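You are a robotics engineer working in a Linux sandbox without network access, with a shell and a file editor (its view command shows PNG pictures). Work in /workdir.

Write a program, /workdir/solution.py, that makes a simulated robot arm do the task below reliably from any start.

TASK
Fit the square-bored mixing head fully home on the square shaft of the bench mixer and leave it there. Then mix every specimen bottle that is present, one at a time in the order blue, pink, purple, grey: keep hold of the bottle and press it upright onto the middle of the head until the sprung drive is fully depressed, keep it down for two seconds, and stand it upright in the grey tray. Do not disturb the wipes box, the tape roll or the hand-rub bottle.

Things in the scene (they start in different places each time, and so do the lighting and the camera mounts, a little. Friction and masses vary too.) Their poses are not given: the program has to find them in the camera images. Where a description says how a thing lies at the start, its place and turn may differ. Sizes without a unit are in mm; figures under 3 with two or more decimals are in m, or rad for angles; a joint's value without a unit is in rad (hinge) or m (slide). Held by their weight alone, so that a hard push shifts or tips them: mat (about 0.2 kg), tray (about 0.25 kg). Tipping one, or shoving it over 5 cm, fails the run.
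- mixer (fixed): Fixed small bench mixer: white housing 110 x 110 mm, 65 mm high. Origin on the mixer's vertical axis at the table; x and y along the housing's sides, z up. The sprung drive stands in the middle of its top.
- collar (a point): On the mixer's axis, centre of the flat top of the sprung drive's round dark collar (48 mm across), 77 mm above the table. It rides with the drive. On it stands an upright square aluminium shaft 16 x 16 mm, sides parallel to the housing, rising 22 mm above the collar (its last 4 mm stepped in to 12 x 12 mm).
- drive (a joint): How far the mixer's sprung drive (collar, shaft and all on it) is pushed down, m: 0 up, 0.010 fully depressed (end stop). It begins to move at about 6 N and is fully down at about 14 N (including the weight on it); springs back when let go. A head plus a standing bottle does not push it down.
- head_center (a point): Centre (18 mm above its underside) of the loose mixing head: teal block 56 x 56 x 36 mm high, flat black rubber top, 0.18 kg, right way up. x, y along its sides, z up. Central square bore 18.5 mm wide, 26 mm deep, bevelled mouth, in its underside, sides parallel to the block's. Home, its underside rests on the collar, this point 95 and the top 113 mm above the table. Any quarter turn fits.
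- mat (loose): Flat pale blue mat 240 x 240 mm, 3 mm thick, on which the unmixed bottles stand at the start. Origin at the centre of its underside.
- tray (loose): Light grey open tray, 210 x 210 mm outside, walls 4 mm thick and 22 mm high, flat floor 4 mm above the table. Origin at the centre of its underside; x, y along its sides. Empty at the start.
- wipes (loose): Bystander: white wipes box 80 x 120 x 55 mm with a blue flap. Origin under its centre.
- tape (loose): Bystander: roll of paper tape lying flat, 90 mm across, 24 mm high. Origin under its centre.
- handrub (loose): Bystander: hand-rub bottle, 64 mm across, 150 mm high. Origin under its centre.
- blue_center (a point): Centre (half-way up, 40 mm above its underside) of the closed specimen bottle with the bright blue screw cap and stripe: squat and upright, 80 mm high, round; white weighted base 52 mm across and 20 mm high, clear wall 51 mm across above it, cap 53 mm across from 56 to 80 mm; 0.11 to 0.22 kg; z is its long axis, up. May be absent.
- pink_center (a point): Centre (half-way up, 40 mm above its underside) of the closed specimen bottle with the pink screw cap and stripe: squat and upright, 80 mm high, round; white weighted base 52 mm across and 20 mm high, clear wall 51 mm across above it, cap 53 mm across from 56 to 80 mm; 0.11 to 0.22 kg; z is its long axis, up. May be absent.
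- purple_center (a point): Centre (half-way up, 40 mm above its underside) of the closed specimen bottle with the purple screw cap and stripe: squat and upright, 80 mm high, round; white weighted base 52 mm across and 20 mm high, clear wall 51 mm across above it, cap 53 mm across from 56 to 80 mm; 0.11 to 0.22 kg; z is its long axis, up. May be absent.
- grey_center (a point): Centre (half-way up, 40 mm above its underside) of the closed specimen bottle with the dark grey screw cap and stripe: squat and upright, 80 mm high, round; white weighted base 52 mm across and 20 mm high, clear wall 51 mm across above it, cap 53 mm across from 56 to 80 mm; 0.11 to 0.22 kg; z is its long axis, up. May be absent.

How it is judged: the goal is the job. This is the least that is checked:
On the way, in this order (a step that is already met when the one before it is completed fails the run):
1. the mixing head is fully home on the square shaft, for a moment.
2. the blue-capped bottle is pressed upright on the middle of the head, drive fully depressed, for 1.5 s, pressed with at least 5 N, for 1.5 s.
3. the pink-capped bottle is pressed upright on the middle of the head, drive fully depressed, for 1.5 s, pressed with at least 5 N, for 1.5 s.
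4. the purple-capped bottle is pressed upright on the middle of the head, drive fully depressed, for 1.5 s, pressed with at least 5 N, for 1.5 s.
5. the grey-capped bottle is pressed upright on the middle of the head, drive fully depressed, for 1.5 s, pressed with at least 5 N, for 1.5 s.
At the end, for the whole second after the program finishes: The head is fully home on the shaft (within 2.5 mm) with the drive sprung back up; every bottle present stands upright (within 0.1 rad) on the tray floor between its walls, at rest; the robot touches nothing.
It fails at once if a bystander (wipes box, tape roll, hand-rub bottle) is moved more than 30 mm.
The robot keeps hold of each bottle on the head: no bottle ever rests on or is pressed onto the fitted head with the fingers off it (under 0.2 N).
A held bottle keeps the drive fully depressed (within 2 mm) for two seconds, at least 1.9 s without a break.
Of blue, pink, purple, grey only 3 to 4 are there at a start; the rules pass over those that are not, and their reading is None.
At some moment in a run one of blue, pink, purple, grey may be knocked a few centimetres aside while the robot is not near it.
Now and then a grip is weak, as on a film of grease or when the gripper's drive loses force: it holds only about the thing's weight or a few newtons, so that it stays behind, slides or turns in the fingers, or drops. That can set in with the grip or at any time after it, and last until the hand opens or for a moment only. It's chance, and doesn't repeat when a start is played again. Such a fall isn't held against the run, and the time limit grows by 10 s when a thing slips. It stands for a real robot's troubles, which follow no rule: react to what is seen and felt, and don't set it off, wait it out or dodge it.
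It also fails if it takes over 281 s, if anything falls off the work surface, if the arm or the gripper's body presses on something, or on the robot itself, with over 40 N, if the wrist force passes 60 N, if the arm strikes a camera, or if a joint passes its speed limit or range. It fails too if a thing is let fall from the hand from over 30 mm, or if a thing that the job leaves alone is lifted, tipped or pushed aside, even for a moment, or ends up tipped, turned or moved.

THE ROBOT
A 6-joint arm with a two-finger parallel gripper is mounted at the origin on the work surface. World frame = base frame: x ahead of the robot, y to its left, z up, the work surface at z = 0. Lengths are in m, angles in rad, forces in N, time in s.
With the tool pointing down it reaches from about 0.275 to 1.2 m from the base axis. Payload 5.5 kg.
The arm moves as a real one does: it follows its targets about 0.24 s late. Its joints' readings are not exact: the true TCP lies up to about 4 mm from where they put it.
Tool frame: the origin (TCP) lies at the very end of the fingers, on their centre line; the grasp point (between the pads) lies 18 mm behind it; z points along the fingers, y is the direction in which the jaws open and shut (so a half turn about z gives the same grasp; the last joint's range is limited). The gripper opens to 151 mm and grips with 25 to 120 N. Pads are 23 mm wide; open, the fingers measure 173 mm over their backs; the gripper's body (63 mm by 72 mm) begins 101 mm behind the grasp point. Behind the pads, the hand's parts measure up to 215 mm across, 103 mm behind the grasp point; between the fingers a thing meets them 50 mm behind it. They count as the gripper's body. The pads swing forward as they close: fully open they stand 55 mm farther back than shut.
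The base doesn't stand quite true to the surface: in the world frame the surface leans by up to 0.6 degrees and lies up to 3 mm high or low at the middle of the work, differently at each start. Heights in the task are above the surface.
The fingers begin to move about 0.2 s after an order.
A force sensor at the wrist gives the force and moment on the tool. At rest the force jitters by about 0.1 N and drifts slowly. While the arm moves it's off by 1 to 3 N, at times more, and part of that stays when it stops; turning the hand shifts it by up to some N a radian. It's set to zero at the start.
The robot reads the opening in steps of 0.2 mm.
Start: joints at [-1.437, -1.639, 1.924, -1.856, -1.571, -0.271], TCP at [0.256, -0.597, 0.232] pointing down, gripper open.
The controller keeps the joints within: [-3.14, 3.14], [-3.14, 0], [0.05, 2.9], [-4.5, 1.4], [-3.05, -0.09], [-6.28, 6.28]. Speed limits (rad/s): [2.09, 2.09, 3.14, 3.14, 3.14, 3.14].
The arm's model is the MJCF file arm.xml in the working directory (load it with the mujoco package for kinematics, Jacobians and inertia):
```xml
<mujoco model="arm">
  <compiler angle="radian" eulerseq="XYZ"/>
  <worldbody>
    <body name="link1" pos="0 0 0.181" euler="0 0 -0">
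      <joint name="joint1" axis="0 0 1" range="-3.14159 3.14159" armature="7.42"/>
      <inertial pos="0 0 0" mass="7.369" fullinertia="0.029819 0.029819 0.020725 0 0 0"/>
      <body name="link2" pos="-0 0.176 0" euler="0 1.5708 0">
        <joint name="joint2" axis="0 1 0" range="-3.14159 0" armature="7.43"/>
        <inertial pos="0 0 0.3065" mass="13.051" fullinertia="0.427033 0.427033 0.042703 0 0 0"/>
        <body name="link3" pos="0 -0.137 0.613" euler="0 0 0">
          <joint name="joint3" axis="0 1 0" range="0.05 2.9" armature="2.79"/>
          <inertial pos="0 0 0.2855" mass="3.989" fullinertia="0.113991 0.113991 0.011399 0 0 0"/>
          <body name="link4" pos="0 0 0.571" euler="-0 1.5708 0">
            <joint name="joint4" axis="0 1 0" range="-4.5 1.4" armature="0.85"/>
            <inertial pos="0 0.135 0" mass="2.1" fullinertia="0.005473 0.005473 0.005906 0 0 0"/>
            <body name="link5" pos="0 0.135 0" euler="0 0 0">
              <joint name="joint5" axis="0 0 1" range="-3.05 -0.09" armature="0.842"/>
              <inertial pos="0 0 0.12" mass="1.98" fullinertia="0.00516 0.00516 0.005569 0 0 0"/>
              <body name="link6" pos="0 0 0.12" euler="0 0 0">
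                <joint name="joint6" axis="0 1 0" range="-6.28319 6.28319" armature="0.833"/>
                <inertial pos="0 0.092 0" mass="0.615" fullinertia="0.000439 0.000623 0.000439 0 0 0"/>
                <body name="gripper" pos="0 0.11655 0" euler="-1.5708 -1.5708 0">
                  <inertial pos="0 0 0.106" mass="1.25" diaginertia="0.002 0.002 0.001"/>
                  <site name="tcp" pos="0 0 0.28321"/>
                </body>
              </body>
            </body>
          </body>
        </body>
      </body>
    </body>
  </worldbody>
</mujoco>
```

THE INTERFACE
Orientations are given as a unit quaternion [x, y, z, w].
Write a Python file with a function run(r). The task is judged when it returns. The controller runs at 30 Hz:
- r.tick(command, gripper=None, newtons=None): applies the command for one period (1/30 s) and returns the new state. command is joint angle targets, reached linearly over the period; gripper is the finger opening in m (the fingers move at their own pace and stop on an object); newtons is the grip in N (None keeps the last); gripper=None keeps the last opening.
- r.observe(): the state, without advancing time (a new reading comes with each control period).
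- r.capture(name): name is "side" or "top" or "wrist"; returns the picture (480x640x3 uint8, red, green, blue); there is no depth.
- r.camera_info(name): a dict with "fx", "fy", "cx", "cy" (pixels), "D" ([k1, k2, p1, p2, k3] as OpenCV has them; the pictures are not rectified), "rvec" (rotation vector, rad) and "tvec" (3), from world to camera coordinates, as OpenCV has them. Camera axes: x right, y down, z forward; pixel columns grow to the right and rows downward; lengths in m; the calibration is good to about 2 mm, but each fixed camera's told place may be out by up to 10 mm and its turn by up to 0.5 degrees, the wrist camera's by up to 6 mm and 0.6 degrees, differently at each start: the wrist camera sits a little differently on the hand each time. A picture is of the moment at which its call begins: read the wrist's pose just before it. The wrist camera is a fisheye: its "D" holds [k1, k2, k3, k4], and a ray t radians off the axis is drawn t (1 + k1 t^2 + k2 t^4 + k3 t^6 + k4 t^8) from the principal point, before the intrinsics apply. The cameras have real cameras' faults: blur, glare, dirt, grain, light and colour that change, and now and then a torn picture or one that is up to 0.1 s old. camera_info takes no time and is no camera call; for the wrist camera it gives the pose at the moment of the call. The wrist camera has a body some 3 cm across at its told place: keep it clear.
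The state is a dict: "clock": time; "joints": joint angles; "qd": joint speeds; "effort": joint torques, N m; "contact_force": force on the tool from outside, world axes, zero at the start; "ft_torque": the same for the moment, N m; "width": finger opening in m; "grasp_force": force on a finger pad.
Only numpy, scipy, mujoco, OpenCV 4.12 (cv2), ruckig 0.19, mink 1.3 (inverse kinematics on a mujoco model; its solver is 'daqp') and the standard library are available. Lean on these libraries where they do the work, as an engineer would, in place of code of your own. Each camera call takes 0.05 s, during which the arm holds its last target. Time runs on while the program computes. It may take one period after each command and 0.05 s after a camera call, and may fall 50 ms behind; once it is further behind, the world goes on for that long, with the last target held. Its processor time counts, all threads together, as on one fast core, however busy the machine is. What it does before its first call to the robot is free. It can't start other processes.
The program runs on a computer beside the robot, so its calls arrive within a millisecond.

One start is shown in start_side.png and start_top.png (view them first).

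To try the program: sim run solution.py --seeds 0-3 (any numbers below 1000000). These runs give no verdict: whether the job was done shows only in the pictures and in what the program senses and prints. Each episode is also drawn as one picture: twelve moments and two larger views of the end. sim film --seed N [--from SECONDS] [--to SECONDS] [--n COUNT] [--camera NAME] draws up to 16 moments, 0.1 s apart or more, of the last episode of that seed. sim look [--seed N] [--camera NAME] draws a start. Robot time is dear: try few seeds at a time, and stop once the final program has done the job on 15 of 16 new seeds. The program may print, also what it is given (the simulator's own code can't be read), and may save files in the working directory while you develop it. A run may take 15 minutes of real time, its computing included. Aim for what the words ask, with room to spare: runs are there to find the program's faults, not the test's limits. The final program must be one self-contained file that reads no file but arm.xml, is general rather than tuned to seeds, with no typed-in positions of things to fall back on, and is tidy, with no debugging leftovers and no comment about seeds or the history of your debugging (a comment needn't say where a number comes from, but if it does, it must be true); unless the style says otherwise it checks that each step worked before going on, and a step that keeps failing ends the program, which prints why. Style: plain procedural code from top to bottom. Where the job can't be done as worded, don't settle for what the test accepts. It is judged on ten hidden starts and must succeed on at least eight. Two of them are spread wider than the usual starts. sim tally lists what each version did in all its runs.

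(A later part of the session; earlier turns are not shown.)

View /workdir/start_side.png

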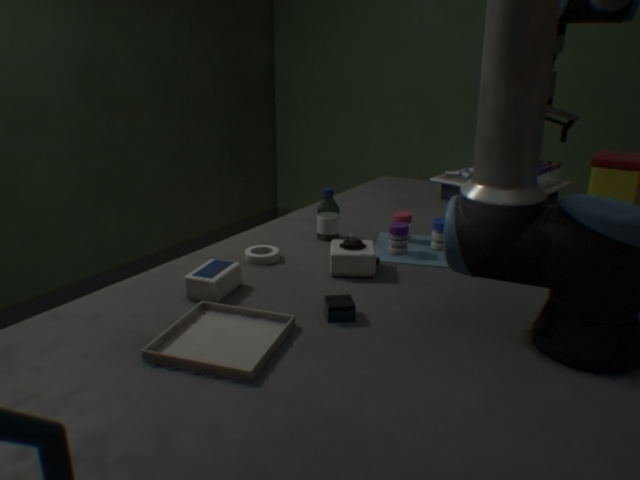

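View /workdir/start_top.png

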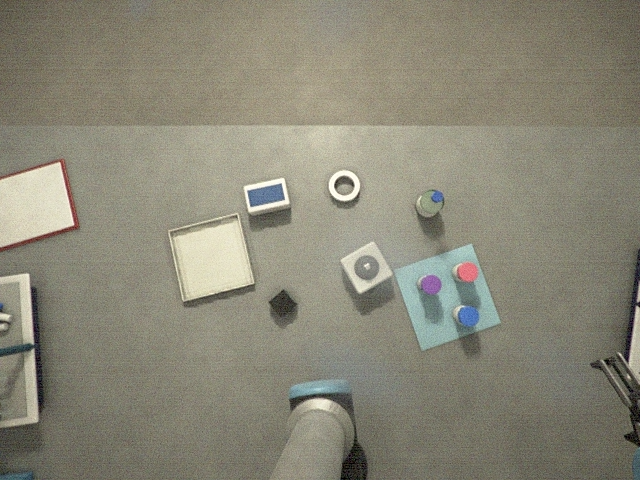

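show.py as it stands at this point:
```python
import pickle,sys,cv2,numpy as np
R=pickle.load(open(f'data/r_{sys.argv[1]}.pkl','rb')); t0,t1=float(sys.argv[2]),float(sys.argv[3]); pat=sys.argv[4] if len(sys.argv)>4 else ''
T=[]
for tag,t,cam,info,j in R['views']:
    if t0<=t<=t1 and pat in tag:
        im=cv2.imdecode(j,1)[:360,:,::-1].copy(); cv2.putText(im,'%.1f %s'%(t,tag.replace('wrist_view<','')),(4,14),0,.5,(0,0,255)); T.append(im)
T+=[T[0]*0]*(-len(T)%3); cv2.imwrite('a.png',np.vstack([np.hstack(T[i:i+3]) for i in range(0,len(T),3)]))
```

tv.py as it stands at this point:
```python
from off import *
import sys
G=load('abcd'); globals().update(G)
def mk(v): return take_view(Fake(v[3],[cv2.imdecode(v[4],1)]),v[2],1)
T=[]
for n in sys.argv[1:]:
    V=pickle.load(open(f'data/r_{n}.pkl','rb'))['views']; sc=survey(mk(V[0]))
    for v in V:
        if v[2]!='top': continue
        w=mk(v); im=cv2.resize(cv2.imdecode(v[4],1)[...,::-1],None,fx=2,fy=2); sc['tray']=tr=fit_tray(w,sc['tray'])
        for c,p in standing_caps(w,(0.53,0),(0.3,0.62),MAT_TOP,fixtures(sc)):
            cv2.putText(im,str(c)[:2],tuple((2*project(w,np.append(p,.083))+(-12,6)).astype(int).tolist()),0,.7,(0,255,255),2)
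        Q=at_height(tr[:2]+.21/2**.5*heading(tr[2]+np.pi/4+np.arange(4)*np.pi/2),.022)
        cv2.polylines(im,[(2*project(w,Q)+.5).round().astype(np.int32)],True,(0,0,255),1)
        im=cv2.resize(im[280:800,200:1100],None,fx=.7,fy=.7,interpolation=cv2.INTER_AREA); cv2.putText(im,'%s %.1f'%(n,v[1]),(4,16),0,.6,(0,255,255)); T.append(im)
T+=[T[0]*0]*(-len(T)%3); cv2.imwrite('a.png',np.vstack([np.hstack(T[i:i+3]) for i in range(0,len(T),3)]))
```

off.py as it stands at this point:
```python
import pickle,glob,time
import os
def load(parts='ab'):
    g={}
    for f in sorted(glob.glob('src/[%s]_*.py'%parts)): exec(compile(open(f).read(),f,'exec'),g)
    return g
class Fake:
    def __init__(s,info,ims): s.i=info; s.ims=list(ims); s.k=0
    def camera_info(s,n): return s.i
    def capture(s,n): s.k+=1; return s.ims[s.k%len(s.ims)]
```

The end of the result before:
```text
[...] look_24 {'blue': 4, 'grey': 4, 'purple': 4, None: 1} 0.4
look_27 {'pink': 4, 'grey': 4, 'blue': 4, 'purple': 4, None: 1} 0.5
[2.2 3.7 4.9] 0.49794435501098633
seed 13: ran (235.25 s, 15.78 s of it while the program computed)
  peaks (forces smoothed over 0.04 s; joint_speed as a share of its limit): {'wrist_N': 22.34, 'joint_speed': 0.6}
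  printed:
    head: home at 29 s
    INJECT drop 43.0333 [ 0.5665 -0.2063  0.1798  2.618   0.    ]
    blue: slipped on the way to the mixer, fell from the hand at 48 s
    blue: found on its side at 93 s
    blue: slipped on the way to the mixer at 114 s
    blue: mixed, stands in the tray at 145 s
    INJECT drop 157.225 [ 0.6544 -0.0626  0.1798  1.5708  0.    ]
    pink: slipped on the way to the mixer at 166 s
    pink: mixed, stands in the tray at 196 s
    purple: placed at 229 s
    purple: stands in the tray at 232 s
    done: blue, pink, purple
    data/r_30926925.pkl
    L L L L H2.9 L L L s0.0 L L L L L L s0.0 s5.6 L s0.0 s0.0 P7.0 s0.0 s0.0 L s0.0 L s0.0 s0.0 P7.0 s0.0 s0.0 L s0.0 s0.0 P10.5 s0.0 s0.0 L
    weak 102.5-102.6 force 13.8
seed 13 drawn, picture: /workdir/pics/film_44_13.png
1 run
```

```bash
cd /workdir && python show.py 30926925 47 116; cp a.png b.png; python tv.py 30926925
```

View /workdir/a.png

View /workdir/b.png

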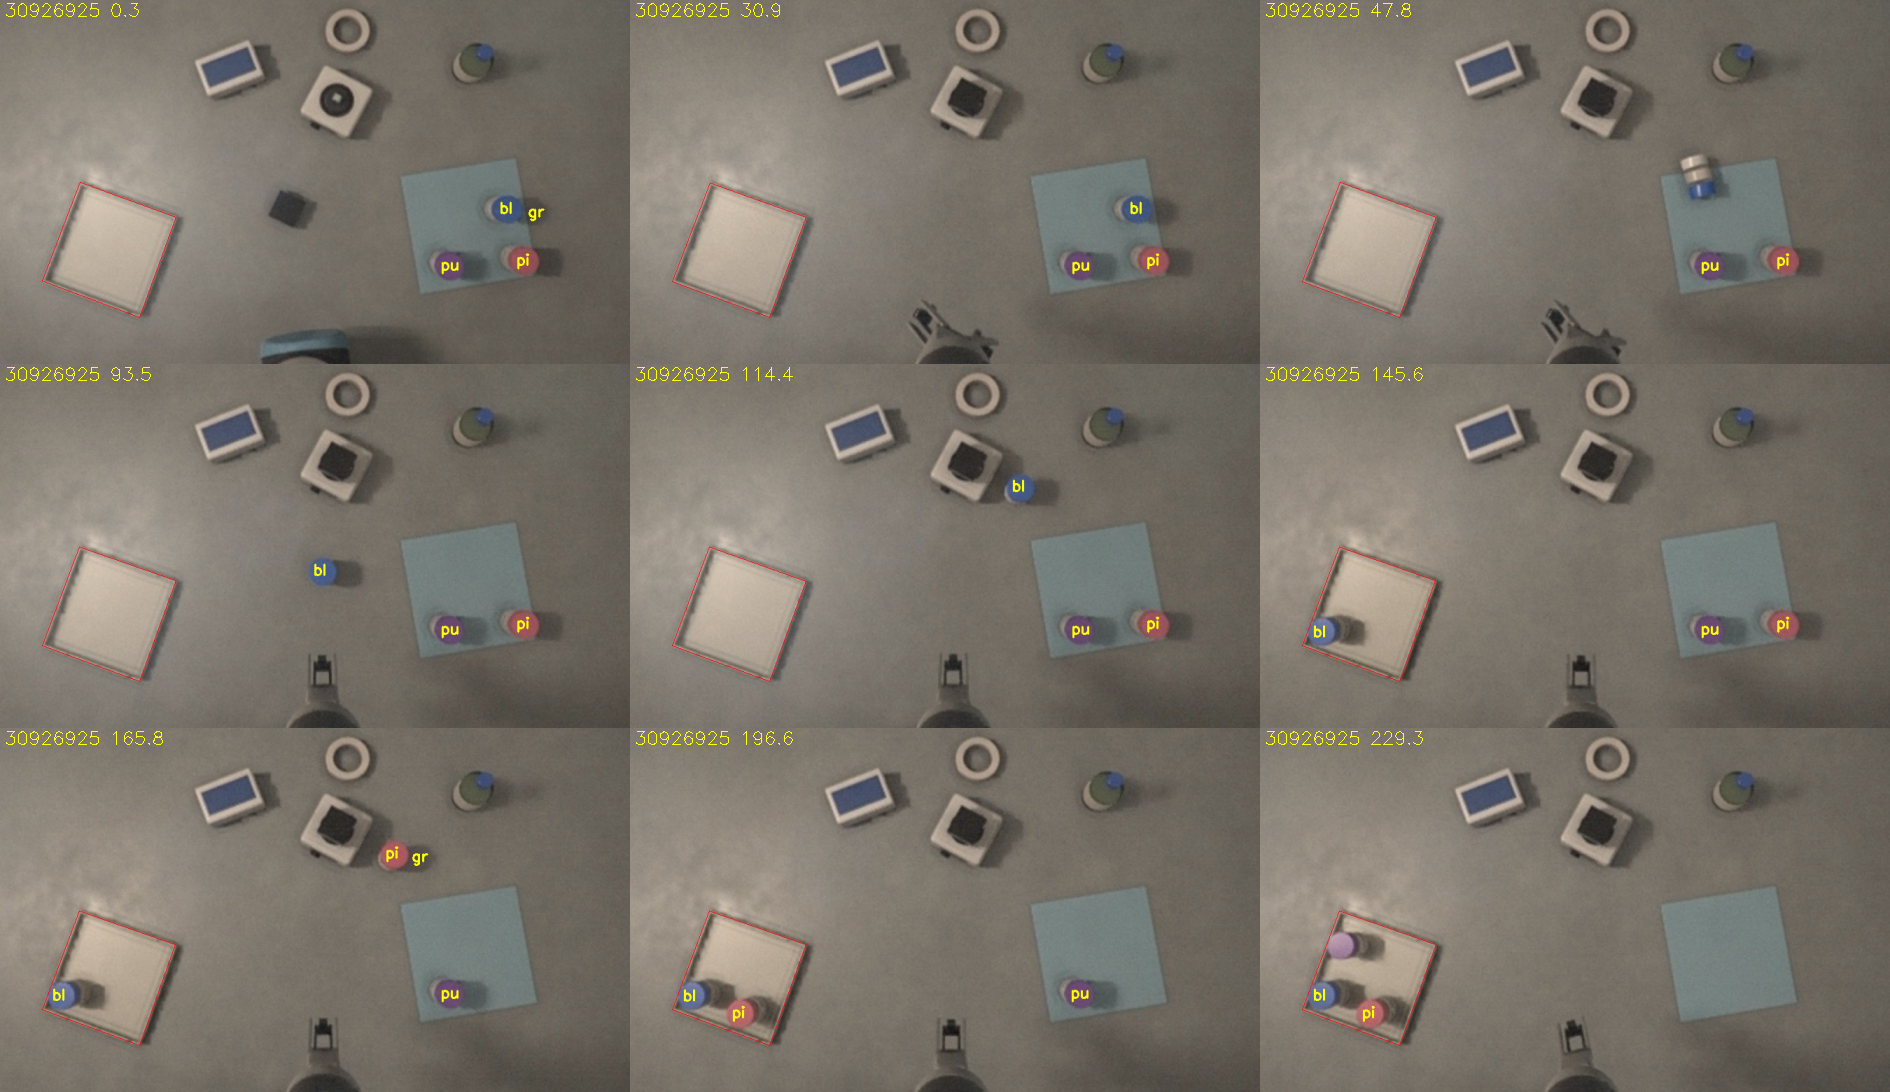

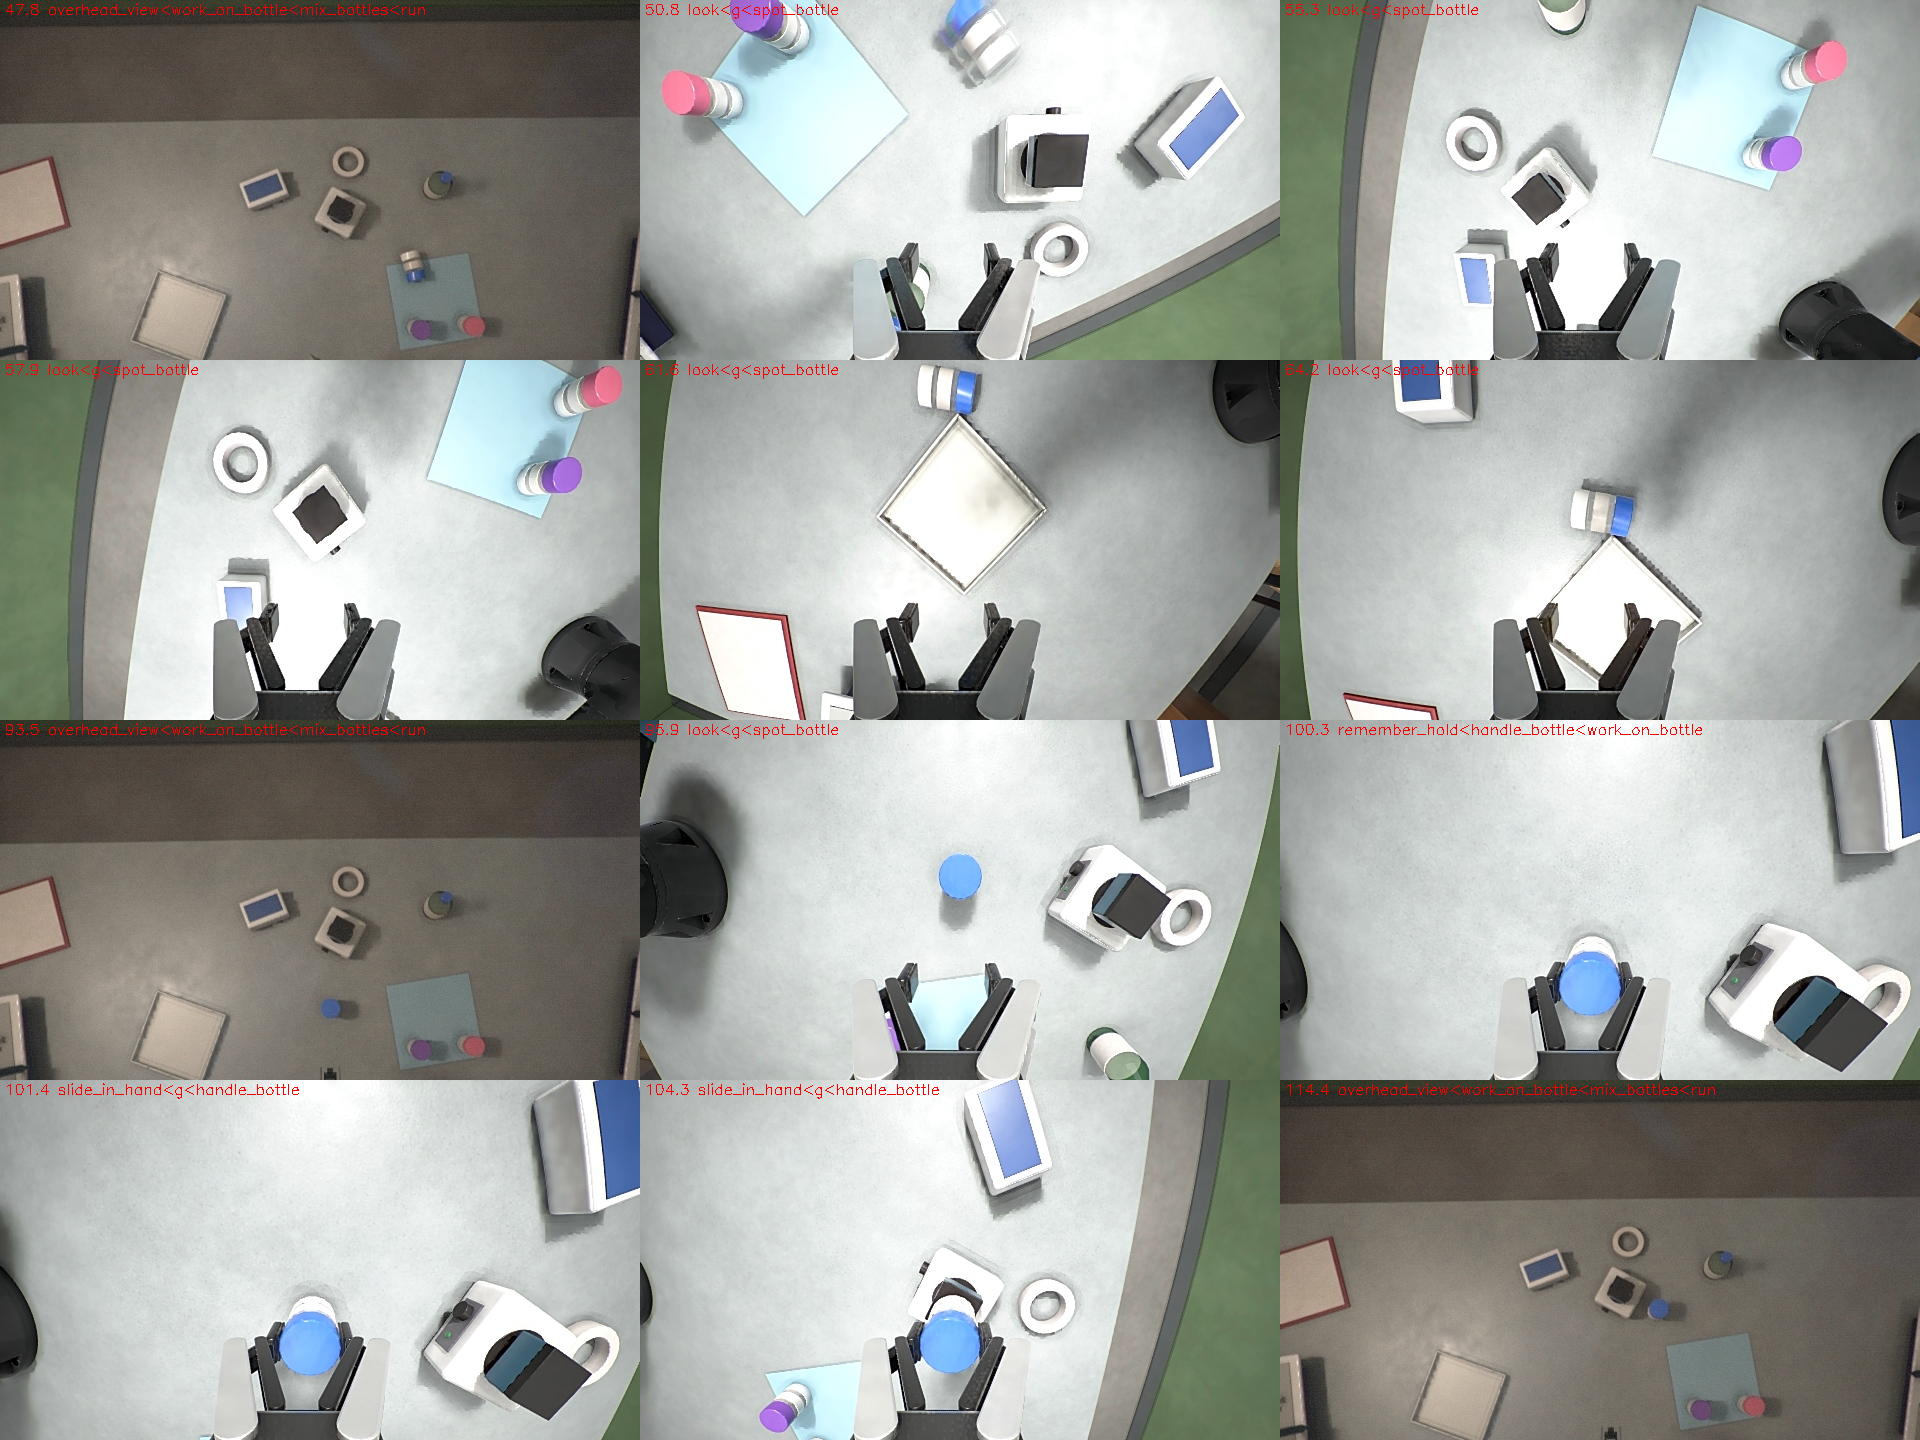

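```bash
cd /workdir && cat > t18.py <<'E'
from off import *
G=load('abcd'); globals().update(G)
np.set_printoptions(suppress=True,precision=1)
def mk(v): return take_view(Fake(v[3],[cv2.imdecode(v[4],1)]),v[2],1)
T=[]
for n,t in (('30926925',229.3),('29880812',169.3),('29468930',143.9),('29384523',140.6),('30926925',47.8)):
    V=pickle.load(open(f'data/r_{n}.pkl','rb'))['views']; sc=survey(mk(V[0])); view=mk(min([v for v in V if v[2]=='top'],key=lambda v:abs(v[1]-t)))
    step,z=.003,.083; c=sc['tray' if t>100 else 'mat'][:2]
    plan,grid=plan_view(view,c,.16,z,step)
    contrast=np.sort(np.linalg.norm(disc_contrasts(plan,CAP_RADIUS/step,1.2),axis=-1),axis=0)
    spread=np.sqrt(np.maximum(cv2.blur(plan**2,(10,10))-cv2.blur(plan,(10,10))**2,0).sum(-1))
    score=contrast[:6].mean(0)-2*spread; print(n)
    for cell in peaks(score,grid,7,.04):
        f=[fit_outline(view,[*grid[cell],0,CAP_RADIUS],z,False,0,d) for d in (CAP_HEIGHT,0)]
        print('  ',grid[cell]*1e3,[(round(float(q),2),round(float(s[3]/CAP_RADIUS),2)) for s,q in f],cap_colour(view,plan_view(view,grid[cell],.015,z,step)[0]),'%.2f %.3f'%(score[cell],spread[cell]))
    T.append(np.clip(np.exp(plan_view(view,c,.14,z,.0008)[0])*110,0,255).astype(np.uint8)[...,::-1])
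cv2.imwrite('a.png',np.hstack(T))
E
python t18.py
```

View /workdir/a.png

```text
30926925
   [343. 411.] [(0.58, 1.05), (0.55, 1.01)] ('pink', 0.5157509599104734) 0.18 0.042
   [376. 504.] [(0.66, 1.04), (0.67, 1.0)] ('blue', 0.4342238294355621) 0.16 0.055
   [394. 273.] [(0.25, 1.01), (0.28, 0.96)] ('grey', 0.01500131631626564) 0.15 0.028
   [379. 447.] [(0.5, 0.98), (0.47, 1.02)] ('grey', 0.04909902119397126) 0.15 0.110
   [469. 468.] [(0.7, 1.0), (0.72, 0.95)] ('purple', 0.29491897724065014) 0.14 0.106
   [427. 435.] [(0.31, 0.94), (0.39, 1.0)] (None, 0.0473476935632317) 0.13 0.035
   [427. 477.] [(0.44, 0.84), (0.42, 0.92)] (None, 0.037844675779512095) 0.05 0.061
29880812
   [ 606. -282.] [(0.73, 1.01), (0.7, 0.96)] (None, 0.024363946017642028) 0.21 0.028
   [ 603. -378.] [(0.72, 1.0), (0.7, 0.98)] ('pink', 0.35018167209261586) 0.17 0.019
   [ 555. -237.] [(0.3, 0.94), (0.44, 0.84)] (None, 0.03111646820565827) 0.14 0.040
   [ 504. -381.] [(0.45, 0.91), (0.64, 1.01)] ('blue', 0.3082264409179842) 0.13 0.039
   [ 507. -279.] [(0.59, 1.0), (0.58, 0.97)] ('purple', 0.30215552480361735) 0.12 0.041
   [ 549. -375.] [(0.38, 0.99), (0.34, 0.94)] (None, 0.03684693926614715) 0.12 0.025
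   [ 507. -327.] [(0.38, 0.94), (0.44, 0.97)] ('grey', 0.047291726139353306) 0.11 0.070
29468930
   [518. 274.] [(0.66, 0.98), (0.67, 0.96)] ('purple', 0.5090853984673875) 0.23 0.028
   [443. 349.] [(0.47, 0.92), (0.42, 1.01)] (None, 0.06564986384062611) 0.20 0.028
   [494. 370.] [(0.73, 1.0), (0.62, 0.97)] ('pink', 0.5245449303747051) 0.19 0.025
   [395. 343.] [(0.72, 1.0), (0.59, 1.01)] ('blue', 0.42723209334056855) 0.18 0.059
   [431. 145.] [(0.23, 1.02), (0.22, 1.09)] (None, 0.019573600687831223) 0.15 0.028
   [473. 298.] [(0.41, 0.95), (0.31, 1.01)] (None, 0.07207474409106031) 0.13 0.026
   [518. 325.] [(0.44, 0.97), (0.42, 1.03)] ('grey', 0.06454139589675058) 0.13 0.090
29384523
   [452. 346.] [(0.73, 0.96), (0.67, 1.0)] ('grey', 0.023080353291113645) 0.48 0.031
   [455. 448.] [(0.78, 0.96), (0.52, 1.12)] ('pink', 0.6405140539606705) 0.16 0.024
   [554. 442.] [(0.64, 0.98), (0.55, 1.0)] ('purple', 0.6840341004024879) 0.16 0.027
   [470. 241.] [(0.09, 2.0), (0.09, 2.0)] ('grey', 0.0018153493370222753) 0.02 0.016
   [554. 358.] [(0.25, 1.12), (0.25, 1.13)] (None, 0.03541700068569317) 0.02 0.009
   [497. 361.] [(0.22, 0.97), (0.28, 0.98)] ('grey', 0.04744567092301499) 0.01 0.034
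   [533. 241.] [(0.11, 1.49), (0.11, 1.49)] ('grey', 0.01725427996379222) -0.00 0.022
30926925
   [ 374. -231.] [(0.81, 0.96), (0.66, 1.02)] ('purple', 0.551251469888461) 0.19 0.039
   [ 383. -372.] [(0.7, 0.98), (0.66, 1.1)] ('pink', 0.5574201002747017) 0.18 0.038
   [ 371. -279.] [(0.45, 0.99), (0.44, 1.03)] (None, 0.13529571152421355) 0.05 0.047
   [ 605. -189.] [(0.33, 1.08), (0.33, 1.11)] ('grey', 0.018734838400156127) 0.04 0.061
   [ 380. -420.] [(0.52, 1.03), (0.47, 1.04)] ('grey', 0.02142077206789557) 0.02 0.060
   [ 542. -291.] [(0.44, 0.94), (0.38, 1.0)] ('blue', 0.15034335274454322) 0.01 0.026
   [ 347. -192.] [(0.38, 1.0), (0.48, 0.85)] (None, 0.14129914721373577) 0.01 0.040
```

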